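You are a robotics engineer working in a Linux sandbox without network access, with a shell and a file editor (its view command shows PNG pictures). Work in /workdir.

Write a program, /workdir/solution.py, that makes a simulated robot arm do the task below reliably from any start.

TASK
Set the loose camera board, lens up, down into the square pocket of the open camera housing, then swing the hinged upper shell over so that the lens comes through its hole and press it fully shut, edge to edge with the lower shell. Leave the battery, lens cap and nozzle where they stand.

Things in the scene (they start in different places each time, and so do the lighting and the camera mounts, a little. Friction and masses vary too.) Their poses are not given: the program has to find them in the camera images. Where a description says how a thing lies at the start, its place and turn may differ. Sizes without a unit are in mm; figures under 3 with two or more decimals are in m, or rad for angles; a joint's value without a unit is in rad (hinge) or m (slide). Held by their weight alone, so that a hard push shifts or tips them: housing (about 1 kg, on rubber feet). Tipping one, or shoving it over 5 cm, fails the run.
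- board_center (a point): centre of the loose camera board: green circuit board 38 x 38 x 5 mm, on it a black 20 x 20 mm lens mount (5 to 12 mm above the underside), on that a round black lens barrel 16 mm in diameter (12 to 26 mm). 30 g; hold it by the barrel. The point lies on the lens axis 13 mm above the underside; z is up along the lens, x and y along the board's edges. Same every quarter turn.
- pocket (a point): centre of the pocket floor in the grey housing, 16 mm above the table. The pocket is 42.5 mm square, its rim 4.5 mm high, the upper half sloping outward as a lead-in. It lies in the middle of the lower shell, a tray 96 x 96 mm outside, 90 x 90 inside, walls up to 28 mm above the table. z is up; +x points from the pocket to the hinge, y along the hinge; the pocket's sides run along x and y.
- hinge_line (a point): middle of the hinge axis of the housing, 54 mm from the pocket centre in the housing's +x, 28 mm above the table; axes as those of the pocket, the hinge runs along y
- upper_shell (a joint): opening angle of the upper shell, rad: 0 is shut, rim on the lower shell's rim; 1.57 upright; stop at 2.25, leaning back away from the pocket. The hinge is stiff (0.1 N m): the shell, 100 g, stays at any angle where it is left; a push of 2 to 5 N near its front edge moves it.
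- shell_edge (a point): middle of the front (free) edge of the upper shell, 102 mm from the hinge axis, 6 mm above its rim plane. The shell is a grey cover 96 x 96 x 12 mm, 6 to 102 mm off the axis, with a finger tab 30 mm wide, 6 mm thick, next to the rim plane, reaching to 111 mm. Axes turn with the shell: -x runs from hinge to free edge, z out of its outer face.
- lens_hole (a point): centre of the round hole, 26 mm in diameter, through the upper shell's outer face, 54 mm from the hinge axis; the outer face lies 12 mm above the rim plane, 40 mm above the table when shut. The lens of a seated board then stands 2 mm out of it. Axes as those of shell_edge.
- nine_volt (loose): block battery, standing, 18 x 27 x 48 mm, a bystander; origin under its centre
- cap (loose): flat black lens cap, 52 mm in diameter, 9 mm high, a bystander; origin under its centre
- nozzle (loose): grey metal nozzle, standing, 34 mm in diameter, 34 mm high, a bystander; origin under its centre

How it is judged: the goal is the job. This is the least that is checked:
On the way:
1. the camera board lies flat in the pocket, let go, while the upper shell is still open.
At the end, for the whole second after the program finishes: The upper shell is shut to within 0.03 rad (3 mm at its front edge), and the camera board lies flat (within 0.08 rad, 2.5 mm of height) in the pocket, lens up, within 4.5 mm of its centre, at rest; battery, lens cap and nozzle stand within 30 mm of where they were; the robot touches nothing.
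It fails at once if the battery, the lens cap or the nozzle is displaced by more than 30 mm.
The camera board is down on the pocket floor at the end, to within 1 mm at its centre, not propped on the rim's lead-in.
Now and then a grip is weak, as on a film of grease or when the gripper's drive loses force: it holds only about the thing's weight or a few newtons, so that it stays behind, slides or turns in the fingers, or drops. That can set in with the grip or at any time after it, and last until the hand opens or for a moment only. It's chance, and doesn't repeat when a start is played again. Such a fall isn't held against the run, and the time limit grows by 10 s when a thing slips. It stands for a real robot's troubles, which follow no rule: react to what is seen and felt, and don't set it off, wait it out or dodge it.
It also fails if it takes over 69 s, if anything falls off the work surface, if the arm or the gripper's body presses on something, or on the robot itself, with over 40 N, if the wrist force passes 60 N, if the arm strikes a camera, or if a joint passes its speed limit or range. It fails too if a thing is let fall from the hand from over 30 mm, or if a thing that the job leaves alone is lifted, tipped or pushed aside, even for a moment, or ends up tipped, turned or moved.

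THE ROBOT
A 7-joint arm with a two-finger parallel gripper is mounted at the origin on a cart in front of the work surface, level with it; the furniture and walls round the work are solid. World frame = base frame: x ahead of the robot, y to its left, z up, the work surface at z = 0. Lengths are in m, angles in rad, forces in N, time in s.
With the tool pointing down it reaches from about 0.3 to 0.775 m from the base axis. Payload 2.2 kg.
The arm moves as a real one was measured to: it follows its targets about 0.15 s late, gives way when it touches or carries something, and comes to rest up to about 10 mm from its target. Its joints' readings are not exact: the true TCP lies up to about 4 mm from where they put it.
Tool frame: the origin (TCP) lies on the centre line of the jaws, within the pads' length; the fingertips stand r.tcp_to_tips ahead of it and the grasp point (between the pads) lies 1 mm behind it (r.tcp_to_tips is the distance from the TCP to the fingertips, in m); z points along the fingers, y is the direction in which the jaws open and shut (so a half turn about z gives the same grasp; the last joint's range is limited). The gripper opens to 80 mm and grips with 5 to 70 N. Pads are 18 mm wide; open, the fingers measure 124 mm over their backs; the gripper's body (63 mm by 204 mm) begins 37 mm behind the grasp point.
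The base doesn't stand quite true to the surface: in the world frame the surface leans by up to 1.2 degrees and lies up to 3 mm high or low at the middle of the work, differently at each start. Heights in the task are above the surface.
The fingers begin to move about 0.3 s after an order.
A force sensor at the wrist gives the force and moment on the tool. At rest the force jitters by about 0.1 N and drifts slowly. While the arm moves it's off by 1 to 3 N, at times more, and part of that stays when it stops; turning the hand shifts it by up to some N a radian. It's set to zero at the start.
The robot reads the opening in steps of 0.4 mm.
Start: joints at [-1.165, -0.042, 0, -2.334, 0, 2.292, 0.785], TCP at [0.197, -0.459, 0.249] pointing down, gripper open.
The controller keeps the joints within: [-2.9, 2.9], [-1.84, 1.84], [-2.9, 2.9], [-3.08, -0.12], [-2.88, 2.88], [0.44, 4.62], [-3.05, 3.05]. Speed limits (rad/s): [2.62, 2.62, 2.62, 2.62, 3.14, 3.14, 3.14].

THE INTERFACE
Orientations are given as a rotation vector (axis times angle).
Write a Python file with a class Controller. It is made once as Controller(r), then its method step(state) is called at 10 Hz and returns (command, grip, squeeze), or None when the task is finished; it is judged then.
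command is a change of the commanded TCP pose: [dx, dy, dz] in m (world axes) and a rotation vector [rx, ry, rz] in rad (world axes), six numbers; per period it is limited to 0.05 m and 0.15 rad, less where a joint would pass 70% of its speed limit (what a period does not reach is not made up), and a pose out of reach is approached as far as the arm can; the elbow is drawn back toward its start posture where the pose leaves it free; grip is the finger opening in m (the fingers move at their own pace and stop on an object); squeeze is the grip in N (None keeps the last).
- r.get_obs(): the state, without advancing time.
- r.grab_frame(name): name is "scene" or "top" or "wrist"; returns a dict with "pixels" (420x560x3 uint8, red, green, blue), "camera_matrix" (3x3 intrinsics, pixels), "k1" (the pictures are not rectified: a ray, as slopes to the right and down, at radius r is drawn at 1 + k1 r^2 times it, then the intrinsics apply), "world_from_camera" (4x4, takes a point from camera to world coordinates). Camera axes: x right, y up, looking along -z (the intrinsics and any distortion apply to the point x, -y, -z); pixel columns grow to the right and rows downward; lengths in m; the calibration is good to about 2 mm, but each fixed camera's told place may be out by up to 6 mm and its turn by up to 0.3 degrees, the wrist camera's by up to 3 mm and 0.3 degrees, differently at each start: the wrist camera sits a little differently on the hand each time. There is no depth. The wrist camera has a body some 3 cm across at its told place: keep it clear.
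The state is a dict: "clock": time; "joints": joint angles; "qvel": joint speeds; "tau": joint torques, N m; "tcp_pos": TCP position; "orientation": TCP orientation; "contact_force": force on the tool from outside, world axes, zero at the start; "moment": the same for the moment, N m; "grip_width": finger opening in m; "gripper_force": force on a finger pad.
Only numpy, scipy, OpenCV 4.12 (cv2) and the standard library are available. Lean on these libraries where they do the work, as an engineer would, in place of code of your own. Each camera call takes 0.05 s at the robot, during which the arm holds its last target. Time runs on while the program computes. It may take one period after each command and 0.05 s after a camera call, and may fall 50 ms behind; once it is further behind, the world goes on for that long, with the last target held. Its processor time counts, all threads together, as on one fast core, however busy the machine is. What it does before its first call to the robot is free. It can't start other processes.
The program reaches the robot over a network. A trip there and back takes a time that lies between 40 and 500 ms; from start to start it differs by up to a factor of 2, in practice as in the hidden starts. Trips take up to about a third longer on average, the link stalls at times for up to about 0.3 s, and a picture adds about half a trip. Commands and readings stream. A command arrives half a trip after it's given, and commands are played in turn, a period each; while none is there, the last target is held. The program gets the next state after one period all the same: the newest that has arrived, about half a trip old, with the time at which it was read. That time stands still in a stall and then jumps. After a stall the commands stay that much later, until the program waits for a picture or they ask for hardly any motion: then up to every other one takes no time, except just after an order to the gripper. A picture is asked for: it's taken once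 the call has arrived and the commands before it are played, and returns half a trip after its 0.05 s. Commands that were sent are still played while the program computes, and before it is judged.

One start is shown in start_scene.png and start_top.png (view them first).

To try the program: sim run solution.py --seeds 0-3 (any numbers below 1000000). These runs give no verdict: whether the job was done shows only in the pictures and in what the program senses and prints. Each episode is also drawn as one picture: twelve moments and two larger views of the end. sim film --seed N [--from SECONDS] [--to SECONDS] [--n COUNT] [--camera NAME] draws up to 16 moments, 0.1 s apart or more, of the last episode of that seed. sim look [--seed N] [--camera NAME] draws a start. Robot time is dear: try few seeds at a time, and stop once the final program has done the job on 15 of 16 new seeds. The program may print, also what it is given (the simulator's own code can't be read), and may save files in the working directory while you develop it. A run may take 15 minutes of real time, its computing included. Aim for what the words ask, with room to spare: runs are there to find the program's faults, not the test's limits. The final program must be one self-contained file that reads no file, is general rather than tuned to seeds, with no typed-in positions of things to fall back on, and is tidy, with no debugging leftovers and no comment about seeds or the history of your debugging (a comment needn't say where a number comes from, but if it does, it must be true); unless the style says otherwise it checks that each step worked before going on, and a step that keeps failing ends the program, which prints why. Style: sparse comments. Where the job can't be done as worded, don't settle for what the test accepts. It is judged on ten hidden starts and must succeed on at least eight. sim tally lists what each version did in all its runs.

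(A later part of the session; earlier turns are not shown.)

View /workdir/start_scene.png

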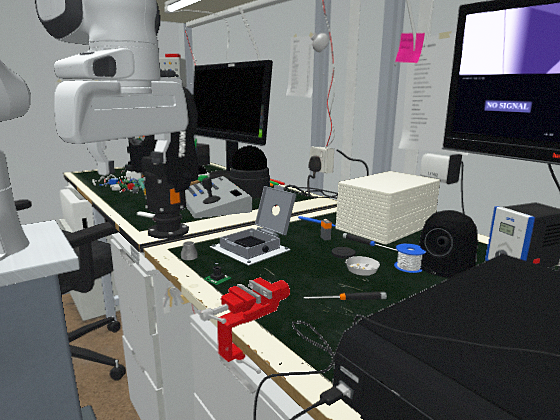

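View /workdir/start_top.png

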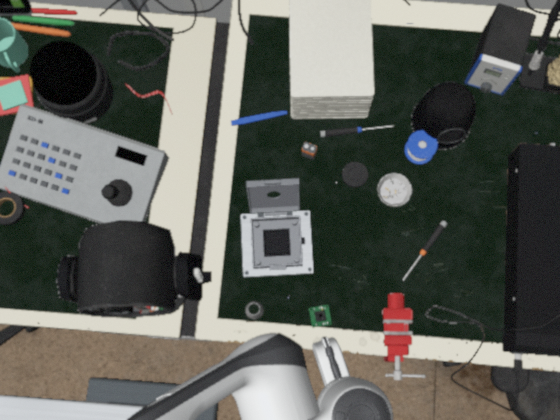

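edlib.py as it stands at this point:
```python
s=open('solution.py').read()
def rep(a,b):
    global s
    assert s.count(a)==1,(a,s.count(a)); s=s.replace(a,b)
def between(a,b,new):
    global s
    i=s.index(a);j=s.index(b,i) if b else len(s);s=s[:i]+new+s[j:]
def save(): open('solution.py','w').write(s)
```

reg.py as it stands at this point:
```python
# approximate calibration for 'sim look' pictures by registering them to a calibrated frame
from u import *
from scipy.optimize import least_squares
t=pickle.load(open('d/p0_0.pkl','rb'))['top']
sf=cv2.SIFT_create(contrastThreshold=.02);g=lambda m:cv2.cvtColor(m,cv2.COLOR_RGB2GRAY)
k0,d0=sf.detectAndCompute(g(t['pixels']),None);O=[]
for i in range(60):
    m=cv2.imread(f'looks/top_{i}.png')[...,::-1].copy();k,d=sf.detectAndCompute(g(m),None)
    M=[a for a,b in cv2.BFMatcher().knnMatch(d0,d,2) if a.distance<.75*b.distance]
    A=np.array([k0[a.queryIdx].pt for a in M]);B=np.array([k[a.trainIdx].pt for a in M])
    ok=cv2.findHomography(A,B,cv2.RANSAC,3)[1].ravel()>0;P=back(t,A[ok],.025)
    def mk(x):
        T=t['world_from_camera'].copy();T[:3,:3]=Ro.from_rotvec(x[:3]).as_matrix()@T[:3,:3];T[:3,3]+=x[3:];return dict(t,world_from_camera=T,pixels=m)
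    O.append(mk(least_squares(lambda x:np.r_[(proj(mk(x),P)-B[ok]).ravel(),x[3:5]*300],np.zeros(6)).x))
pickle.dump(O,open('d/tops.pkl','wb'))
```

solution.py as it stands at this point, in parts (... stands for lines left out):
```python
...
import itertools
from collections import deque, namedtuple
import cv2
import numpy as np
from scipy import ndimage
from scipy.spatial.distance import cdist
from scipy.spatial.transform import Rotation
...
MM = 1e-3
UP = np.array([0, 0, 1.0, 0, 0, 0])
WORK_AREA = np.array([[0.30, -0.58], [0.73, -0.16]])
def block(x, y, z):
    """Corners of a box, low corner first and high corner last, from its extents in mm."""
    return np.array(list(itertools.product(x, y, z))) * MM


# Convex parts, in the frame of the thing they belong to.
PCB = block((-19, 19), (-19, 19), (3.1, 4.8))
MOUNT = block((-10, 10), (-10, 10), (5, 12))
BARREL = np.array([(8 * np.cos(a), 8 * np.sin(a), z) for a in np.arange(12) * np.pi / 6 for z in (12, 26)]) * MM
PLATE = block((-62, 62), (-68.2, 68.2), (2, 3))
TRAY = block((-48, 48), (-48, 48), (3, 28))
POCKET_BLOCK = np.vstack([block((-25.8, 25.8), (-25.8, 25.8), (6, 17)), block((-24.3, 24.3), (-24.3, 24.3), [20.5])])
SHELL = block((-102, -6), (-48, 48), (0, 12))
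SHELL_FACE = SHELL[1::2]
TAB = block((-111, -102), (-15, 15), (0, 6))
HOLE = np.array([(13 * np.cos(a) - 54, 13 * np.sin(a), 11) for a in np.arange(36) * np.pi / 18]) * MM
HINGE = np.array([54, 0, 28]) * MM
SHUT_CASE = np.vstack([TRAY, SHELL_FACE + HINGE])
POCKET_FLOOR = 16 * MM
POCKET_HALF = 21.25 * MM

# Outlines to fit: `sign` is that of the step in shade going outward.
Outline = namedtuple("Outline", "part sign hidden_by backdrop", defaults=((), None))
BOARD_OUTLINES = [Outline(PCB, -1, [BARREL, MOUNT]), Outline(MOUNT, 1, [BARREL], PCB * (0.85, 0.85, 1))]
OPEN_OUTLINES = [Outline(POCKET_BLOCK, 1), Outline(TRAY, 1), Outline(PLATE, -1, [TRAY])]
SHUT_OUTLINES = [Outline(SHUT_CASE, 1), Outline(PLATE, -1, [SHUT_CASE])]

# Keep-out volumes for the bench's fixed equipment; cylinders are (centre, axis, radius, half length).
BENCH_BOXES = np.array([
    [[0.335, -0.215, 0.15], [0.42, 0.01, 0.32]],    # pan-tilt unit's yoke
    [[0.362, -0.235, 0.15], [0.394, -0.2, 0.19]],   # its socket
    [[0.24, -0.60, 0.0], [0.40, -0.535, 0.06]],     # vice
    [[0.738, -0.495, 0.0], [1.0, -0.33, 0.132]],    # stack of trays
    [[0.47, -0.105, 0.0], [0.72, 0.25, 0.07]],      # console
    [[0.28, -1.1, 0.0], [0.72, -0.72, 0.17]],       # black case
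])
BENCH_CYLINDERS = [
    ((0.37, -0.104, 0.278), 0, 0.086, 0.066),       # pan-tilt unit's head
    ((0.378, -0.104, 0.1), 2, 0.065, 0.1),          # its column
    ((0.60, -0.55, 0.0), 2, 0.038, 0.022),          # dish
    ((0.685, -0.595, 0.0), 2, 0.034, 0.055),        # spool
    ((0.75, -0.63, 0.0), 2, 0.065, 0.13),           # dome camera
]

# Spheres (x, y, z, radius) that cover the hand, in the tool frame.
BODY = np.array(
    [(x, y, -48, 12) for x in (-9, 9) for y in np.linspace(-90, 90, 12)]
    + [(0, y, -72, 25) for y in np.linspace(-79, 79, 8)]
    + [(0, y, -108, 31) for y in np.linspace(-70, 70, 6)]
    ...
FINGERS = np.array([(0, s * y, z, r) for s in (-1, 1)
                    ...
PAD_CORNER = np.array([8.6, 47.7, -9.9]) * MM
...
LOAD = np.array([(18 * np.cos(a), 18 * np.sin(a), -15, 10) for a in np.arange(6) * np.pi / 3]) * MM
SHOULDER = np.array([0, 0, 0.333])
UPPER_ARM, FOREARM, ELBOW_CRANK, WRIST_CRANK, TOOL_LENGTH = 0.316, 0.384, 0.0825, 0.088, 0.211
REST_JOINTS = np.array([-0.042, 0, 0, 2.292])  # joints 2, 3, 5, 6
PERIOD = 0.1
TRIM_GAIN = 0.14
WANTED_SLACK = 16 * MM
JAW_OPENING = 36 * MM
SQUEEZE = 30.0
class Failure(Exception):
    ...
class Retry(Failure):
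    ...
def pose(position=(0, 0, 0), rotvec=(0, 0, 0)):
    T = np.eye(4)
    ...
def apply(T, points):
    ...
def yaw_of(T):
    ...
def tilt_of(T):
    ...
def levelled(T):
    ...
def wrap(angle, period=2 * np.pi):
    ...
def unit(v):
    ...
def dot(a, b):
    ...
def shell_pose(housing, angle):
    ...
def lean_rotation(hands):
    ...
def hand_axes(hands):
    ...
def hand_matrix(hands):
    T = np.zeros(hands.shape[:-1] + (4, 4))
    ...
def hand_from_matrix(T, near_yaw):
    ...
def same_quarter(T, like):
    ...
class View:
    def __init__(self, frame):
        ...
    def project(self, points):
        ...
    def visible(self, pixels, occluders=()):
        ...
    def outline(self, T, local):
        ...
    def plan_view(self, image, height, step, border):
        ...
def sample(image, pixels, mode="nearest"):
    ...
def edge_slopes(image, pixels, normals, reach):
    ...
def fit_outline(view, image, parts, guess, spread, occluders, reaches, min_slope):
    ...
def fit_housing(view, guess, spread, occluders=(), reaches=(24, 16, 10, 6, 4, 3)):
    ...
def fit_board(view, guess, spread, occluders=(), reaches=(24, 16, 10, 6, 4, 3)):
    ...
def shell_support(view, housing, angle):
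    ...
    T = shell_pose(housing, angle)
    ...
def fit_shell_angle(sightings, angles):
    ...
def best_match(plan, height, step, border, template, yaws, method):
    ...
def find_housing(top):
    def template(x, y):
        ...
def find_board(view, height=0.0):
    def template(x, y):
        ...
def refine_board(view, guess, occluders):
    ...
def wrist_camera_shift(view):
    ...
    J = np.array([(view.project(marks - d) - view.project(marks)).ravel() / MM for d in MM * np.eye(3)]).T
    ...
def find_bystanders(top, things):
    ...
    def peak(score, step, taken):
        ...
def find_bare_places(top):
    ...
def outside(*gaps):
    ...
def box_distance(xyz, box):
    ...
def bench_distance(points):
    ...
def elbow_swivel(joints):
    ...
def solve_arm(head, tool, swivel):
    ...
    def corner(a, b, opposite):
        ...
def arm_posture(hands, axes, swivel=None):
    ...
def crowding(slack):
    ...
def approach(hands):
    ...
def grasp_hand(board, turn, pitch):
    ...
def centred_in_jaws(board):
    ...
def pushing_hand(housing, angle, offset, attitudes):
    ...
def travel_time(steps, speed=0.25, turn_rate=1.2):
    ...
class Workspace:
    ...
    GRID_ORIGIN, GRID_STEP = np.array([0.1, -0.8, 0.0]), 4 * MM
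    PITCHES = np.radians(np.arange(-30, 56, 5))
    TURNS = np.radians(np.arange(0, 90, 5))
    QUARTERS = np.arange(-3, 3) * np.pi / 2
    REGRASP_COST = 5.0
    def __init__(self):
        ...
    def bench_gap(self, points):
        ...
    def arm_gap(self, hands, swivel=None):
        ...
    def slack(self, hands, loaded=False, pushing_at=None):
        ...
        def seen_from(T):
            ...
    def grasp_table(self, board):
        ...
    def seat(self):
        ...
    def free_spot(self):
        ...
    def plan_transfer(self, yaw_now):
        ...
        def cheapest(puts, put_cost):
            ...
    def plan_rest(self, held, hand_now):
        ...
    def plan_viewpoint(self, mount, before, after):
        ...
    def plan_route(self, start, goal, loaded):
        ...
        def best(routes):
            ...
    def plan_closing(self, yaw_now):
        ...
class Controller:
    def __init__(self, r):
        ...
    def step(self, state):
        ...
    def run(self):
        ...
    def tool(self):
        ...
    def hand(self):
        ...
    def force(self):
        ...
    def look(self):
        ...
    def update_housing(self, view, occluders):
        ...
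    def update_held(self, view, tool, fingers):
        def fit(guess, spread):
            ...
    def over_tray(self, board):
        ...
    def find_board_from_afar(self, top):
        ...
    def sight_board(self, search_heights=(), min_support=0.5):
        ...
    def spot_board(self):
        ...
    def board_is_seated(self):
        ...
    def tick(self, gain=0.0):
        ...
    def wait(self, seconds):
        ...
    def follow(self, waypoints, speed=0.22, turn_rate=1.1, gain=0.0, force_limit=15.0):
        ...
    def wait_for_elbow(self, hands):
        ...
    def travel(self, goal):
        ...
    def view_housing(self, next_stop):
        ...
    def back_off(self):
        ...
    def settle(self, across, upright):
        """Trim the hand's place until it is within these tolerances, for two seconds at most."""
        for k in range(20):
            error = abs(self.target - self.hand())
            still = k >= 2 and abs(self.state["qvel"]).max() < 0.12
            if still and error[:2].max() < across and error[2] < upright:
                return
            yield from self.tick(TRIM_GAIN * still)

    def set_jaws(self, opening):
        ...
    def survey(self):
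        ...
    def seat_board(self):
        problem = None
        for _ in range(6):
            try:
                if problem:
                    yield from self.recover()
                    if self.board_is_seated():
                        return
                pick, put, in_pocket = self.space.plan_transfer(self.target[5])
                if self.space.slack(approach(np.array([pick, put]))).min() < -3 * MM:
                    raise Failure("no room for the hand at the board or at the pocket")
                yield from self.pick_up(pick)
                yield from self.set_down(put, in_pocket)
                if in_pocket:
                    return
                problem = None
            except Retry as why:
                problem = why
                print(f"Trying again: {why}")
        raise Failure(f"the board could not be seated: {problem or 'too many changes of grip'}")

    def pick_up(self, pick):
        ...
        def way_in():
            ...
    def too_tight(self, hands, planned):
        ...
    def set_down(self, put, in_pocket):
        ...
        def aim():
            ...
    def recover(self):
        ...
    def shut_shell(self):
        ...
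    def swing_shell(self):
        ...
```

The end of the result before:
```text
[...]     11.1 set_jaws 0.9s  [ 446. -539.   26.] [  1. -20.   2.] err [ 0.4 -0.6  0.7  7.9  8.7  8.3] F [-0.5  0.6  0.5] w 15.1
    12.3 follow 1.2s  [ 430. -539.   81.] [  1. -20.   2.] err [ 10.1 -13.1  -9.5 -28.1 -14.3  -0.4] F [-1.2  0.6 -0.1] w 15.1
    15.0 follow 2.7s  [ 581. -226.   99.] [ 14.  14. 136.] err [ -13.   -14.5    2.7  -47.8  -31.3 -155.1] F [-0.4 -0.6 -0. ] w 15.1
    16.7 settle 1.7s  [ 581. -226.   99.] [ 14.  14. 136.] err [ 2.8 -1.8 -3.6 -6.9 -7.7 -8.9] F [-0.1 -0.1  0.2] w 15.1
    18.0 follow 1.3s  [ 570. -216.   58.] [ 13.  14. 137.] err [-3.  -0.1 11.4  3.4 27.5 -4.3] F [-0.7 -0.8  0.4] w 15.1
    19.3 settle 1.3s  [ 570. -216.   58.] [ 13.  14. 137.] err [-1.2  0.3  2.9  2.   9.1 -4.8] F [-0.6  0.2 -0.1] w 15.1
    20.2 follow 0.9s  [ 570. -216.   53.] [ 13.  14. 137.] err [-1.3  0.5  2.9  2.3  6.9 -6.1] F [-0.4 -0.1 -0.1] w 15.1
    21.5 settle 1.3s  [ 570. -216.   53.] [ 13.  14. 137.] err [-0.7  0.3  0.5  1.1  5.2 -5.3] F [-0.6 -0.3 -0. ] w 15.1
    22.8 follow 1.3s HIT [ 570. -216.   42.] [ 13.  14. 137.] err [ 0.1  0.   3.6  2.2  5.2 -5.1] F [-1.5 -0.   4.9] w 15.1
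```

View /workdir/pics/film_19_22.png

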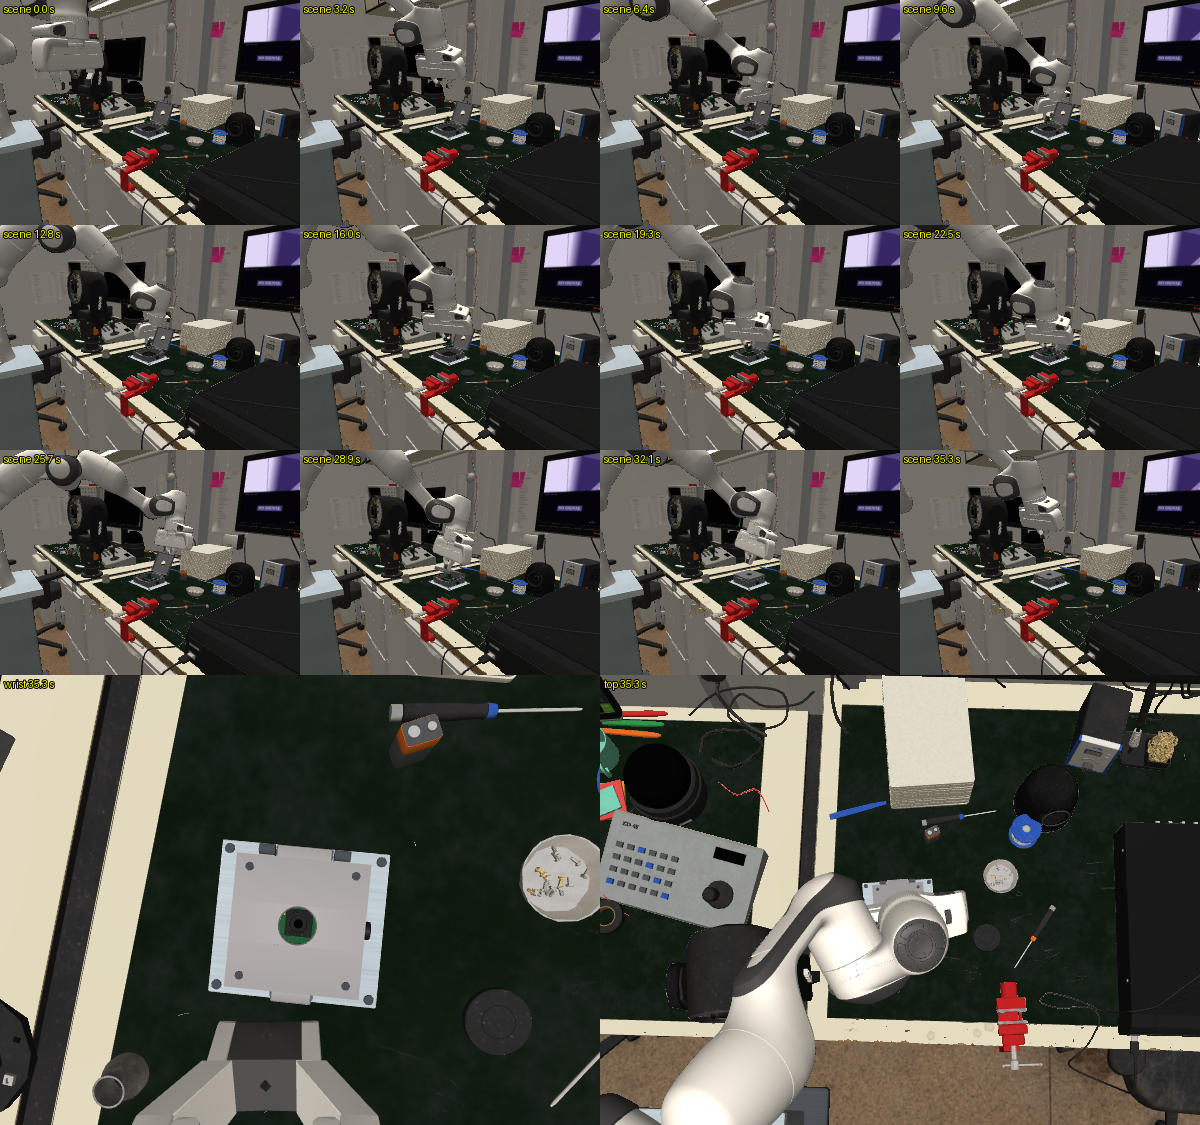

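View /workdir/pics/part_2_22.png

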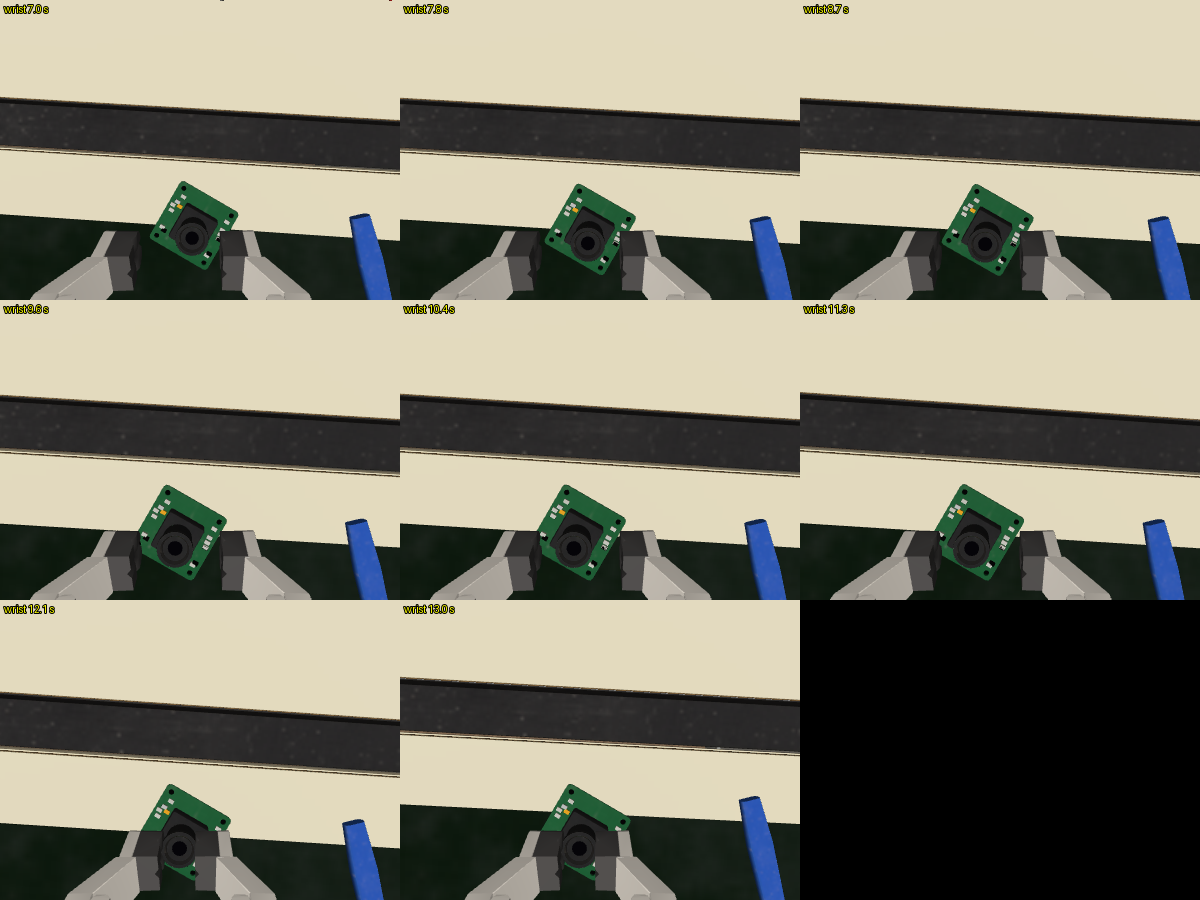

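```bash
cd /workdir; cat > a13.py <<'E'
from solution import *
import pickle
np.set_printoptions(precision=1,suppress=True,linewidth=200)
L,FR,F=pickle.load(open('d/r9.pkl','rb'));g=lambda t:min((l[0] for l in L),key=lambda s:abs(s['clock']-t));a,b=g(8.1),g(11.6)
T=pose(b['tcp_pos'],b['orientation']);f=(b['contact_force']-a['contact_force'])@T[:3,:3];m=(b['moment']-a['moment'])@T[:3,:3];r=np.cross(f,m)/(f@f);print(f,[(r+t*unit(f))*1e3 for t in(-.08,-.04,0,.04)])
H=[x for x in F if x[0]==2 and len(x[1])==3][-1][3];S=shell_pose(H,1.958);print(apply(np.linalg.inv(T)@S,SHELL)[2:4]*1e3)
P=apply(np.linalg.inv(S)@T,BODY[:,:3]);d=box_distance(P.T,SHELL)-BODY[:,3];print(d.min()*1e3,BODY[d.argmin()]*1e3)
for x in F:
    if len(x[1])==3: print(x[0],x[3][:3,3]*1e3,fit_shell_angle([(View(FR[x[0]]),x[3])],np.arange(1.6,2.28,.01)))
E
python3 a13.py
```

```text
[  6.5   5.5 -10.7] [array([-25.1,  -2.9,  85.6]), array([-6.1, 13.2, 54.4]), array([13. , 29.4, 23.1]), array([32. , 45.6, -8.1])]
[[ -34.5  -15.7 -112.6]
 [ -35.7   -4.7 -108.1]]
3.8815066084595533 [   0.  -14. -108.   31.]
1 [ 524.2 -360.7    0. ] 1.9700000000000004
2 [ 527.3 -358.8   -0.3] 1.9500000000000004
2 [ 527.3 -358.8   -0.2] 1.9500000000000004
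5 [ 526.9 -359.6   -0.5] 2.0100000000000007
6 [ 526.6 -359.6   -0.6] 2.0100000000000007
7 [ 526.7 -359.7   -0.8] 2.0200000000000005
```

```bash
cd /workdir; cat > ed10.py <<'E'
from edlib import *
between("    + [(0, y, -108, 31)","FINGERS =",'''    + [(0, y, -102, 30) for y in np.linspace(-72, 72, 8)]
    + [(x, y, -118, 14) for x in (-18, 18) for y in (-84, -64, -44, 44, 64, 84)]
    + [(0, 0, -108, 36), (0, 0, -132, 46), (0, 60, -140, 30)]
    + [(80, 9, -84, 22), (50, 6, -48, 2)]) * MM  # the camera and its line of sight
''')
rep('''two seconds at most."""
''','''two seconds at most."""
        free = self.force()
''')
rep('''                return
            yield from self.tick(TRIM_GAIN * still)''','''                return
            if k >= 5 and np.linalg.norm(self.force() - free) > 4.0:
                return
            yield from self.tick(TRIM_GAIN * still)''')
rep("< -3 * MM:","< -5 * MM:")
save()
E
python3 ed10.py; for s in $(seq 60 149); do p=$(sim look --seed $s --camera top | awk '{print $2}'); mv $p looks/top_$s.png; done; sed -i 's/range(60)/range(150)/' reg.py; python3 reg.py; sed -i 's/for k in range(2): cv2.imwrite.*/for k in range(2): cv2.imwrite(f"m{k}.png",cv2.resize(np.vstack([np.hstack(I[60+k*45+i*9:60+k*45+i*9+9]) for i in range(5)]),None,fx=.8,fy=.8,interpolation=cv2.INTER_AREA))/' a4.py;  OMP_NUM_THREADS=1 python3 a4.py > plan.txt; sed 's/close \[[^]]*\] \[[^]]*\]/close/' plan.txt | grep -E "REGR|slack \[ ?-?[0-4]\.|slack \[-|slack \[[0-9 ]*\. +-?[0-4]\.|no |close -?[0-3] |close [0-9]+ -?[0-3] "; wc -l plan.txt
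```

View /workdir/m0.png

View /workdir/m1.png

```text
1 lid 1.82 0.00 pitch 45  yaw [2.97 0.57] slack [-4. 17.] close 21 16 routes 3/3.9s/z0.32 3/2.4s/z0.17 18/1.4s/z0.17 cpu [0.13 0.19 0.22 0.28]
4 lid 1.95 0.00 pitch 20  yaw [2.09 2.41] slack [20.  2.] close 20 8 routes 48/2.7s/z0.25 16/1.2s/z0.10 16/0.9s/z0.16 cpu [0.13 0.27 0.21 0.27]
7 lid 1.95 0.00 pitch 35 ('REGRASP', array([ 0.52, -0.48])) yaw [2.18 0.44] slack [ 3. 22.] close 18 15 routes 8/3.1s/z0.27 8/1.7s/z0.10 18/0.9s/z0.10 cpu [0.13 0.28 0.26 0.34]
11 lid 2.00 0.00 pitch 25  yaw [1.22 2.46] slack [21.  4.] close 14 11 routes 54/2.0s/z0.25 18/1.5s/z0.09 14/1.2s/z0.17 cpu [0.14 0.26 0.23 0.34]
14 lid 1.97 0.00 pitch 40 ('REGRASP', array([ 0.38, -0.34])) yaw [0.44 0.44] slack [14. 18.] close 21 12 routes 19/2.0s/z0.25 21/0.4s/z0.07 19/1.7s/z0.22 cpu [0.11 0.19 0.21 0.27]
19 lid 2.07 0.00 pitch 25 ('REGRASP', array([ 0.51, -0.53])) yaw [2.62 0.96] slack [ 1. 17.] close 14 14 routes 12/3.4s/z0.27 12/1.6s/z0.14 13/1.1s/z0.12 cpu [0.12 0.19 0.23 0.35]
22 lid 1.97 0.00 pitch 15  yaw [-1.13 -2.16] slack [0. 6.] close 13 7 routes 14/2.2s/z0.25 14/1.3s/z0.15 13/1.9s/z0.16 cpu [0.14 0.23 0.27 0.35]
27 lid 2.10 0.00 pitch 15 ('REGRASP', array([ 0.52, -0.5 ])) yaw [-0.61 -1.66] slack [ 8. 17.] close 22 13 routes 23/2.0s/z0.25 17/1.0s/z0.08 17/1.3s/z0.10 cpu [0.17 0.28 0.27 0.33]
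28 lid 2.03 0.00 pitch 20  yaw [0.   2.37] slack [9. 2.] close 14 9 routes 21/1.2s/z0.25 2/2.2s/z0.10 13/1.3s/z0.22 cpu [0.16 0.3  0.27 0.36]
29 lid 1.89 0.00 pitch 0 ('REGRASP', array([ 0.52, -0.45])) yaw [-1.92 -1.31] slack [17. 18.] close 14 13 routes 34/1.3s/z0.25 31/0.5s/z0.08 14/1.2s/z0.13 cpu [0.16 0.3  0.28 0.37]
39 lid 2.01 0.00 pitch 25  yaw [1.31 0.03] slack [ 4. 13.] close 23 15 routes 17/2.1s/z0.27 13/1.6s/z0.18 13/1.1s/z0.16 cpu [0.15 0.24 0.27 0.35]
59 lid 2.07 0.00 pitch 20 ('REGRASP', array([ 0.51, -0.5 ])) yaw [2.88 1.4 ] slack [ 2. 16.] close 13 10 routes 14/3.6s/z0.27 14/1.7s/z0.18 13/1.4s/z0.15 cpu [0.16 0.24 0.27 0.34]
60 lid 1.89 0.00 pitch 30  yaw [0.52 1.21] slack [ 0. 15.] close 19 12 routes 18/2.6s/z0.33 18/1.3s/z0.19 16/1.1s/z0.16 cpu [0.15 0.27 0.26 0.35]
62 lid 1.89 0.00 pitch 20 ('REGRASP', array([ 0.52, -0.5 ])) yaw [-0.61  0.35] slack [ 7. 14.] close 17 15 routes 15/2.0s/z0.25 15/1.2s/z0.11 16/1.2s/z0.16 cpu [0.16 0.28 0.27 0.36]
64 lid 1.82 0.00 pitch 25 ('REGRASP', array([ 0.51, -0.53])) yaw [1.66 0.96] slack [ 3. 17.] close 15 16 routes 12/2.6s/z0.27 12/1.4s/z0.13 14/1.5s/z0.17 cpu [0.16 0.24 0.27 0.36]
65 lid 1.82 0.00 pitch 15 ('REGRASP', array([ 0.4 , -0.45])) yaw [0.79 0.79] slack [ 6. 19.] close 15 16 routes 13/2.1s/z0.27 13/1.7s/z0.18 14/1.2s/z0.17 cpu [0.15 0.22 0.25 0.33]
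67 plan.txt
Traceback (most recent call last):
  File "/workdir/a4.py", line 7, in <module>
    sc=0;W.shell_angle=fit_shell_angle([(v,W.housing)],np.arange(1.55,2.3,.015));W.bystanders=find_bystanders(v,[(W.housing,.085),(W.board,.04)]);W.bare_places=find_bare_places(v);t1=time.time()
                                                                                              ~~~~~~~~~~~~~~~^^^^^^^^^^^^^^^^^^^^^^^^^^^^^^^^^^^^
  File "/workdir/solution.py", line 354, in find_bystanders
    battery = peak(ndimage.gaussian_filter(top.plan_view(copper, 0.04, 2 * MM, 0), 4), 2 * MM, things)
  File "/workdir/solution.py", line 350, in peak
    free &= np.linalg.norm(places - T[:2, 3], axis=1) > radius
                                    ~^^^^^^^
TypeError: 'NoneType' object is not subscriptable
```

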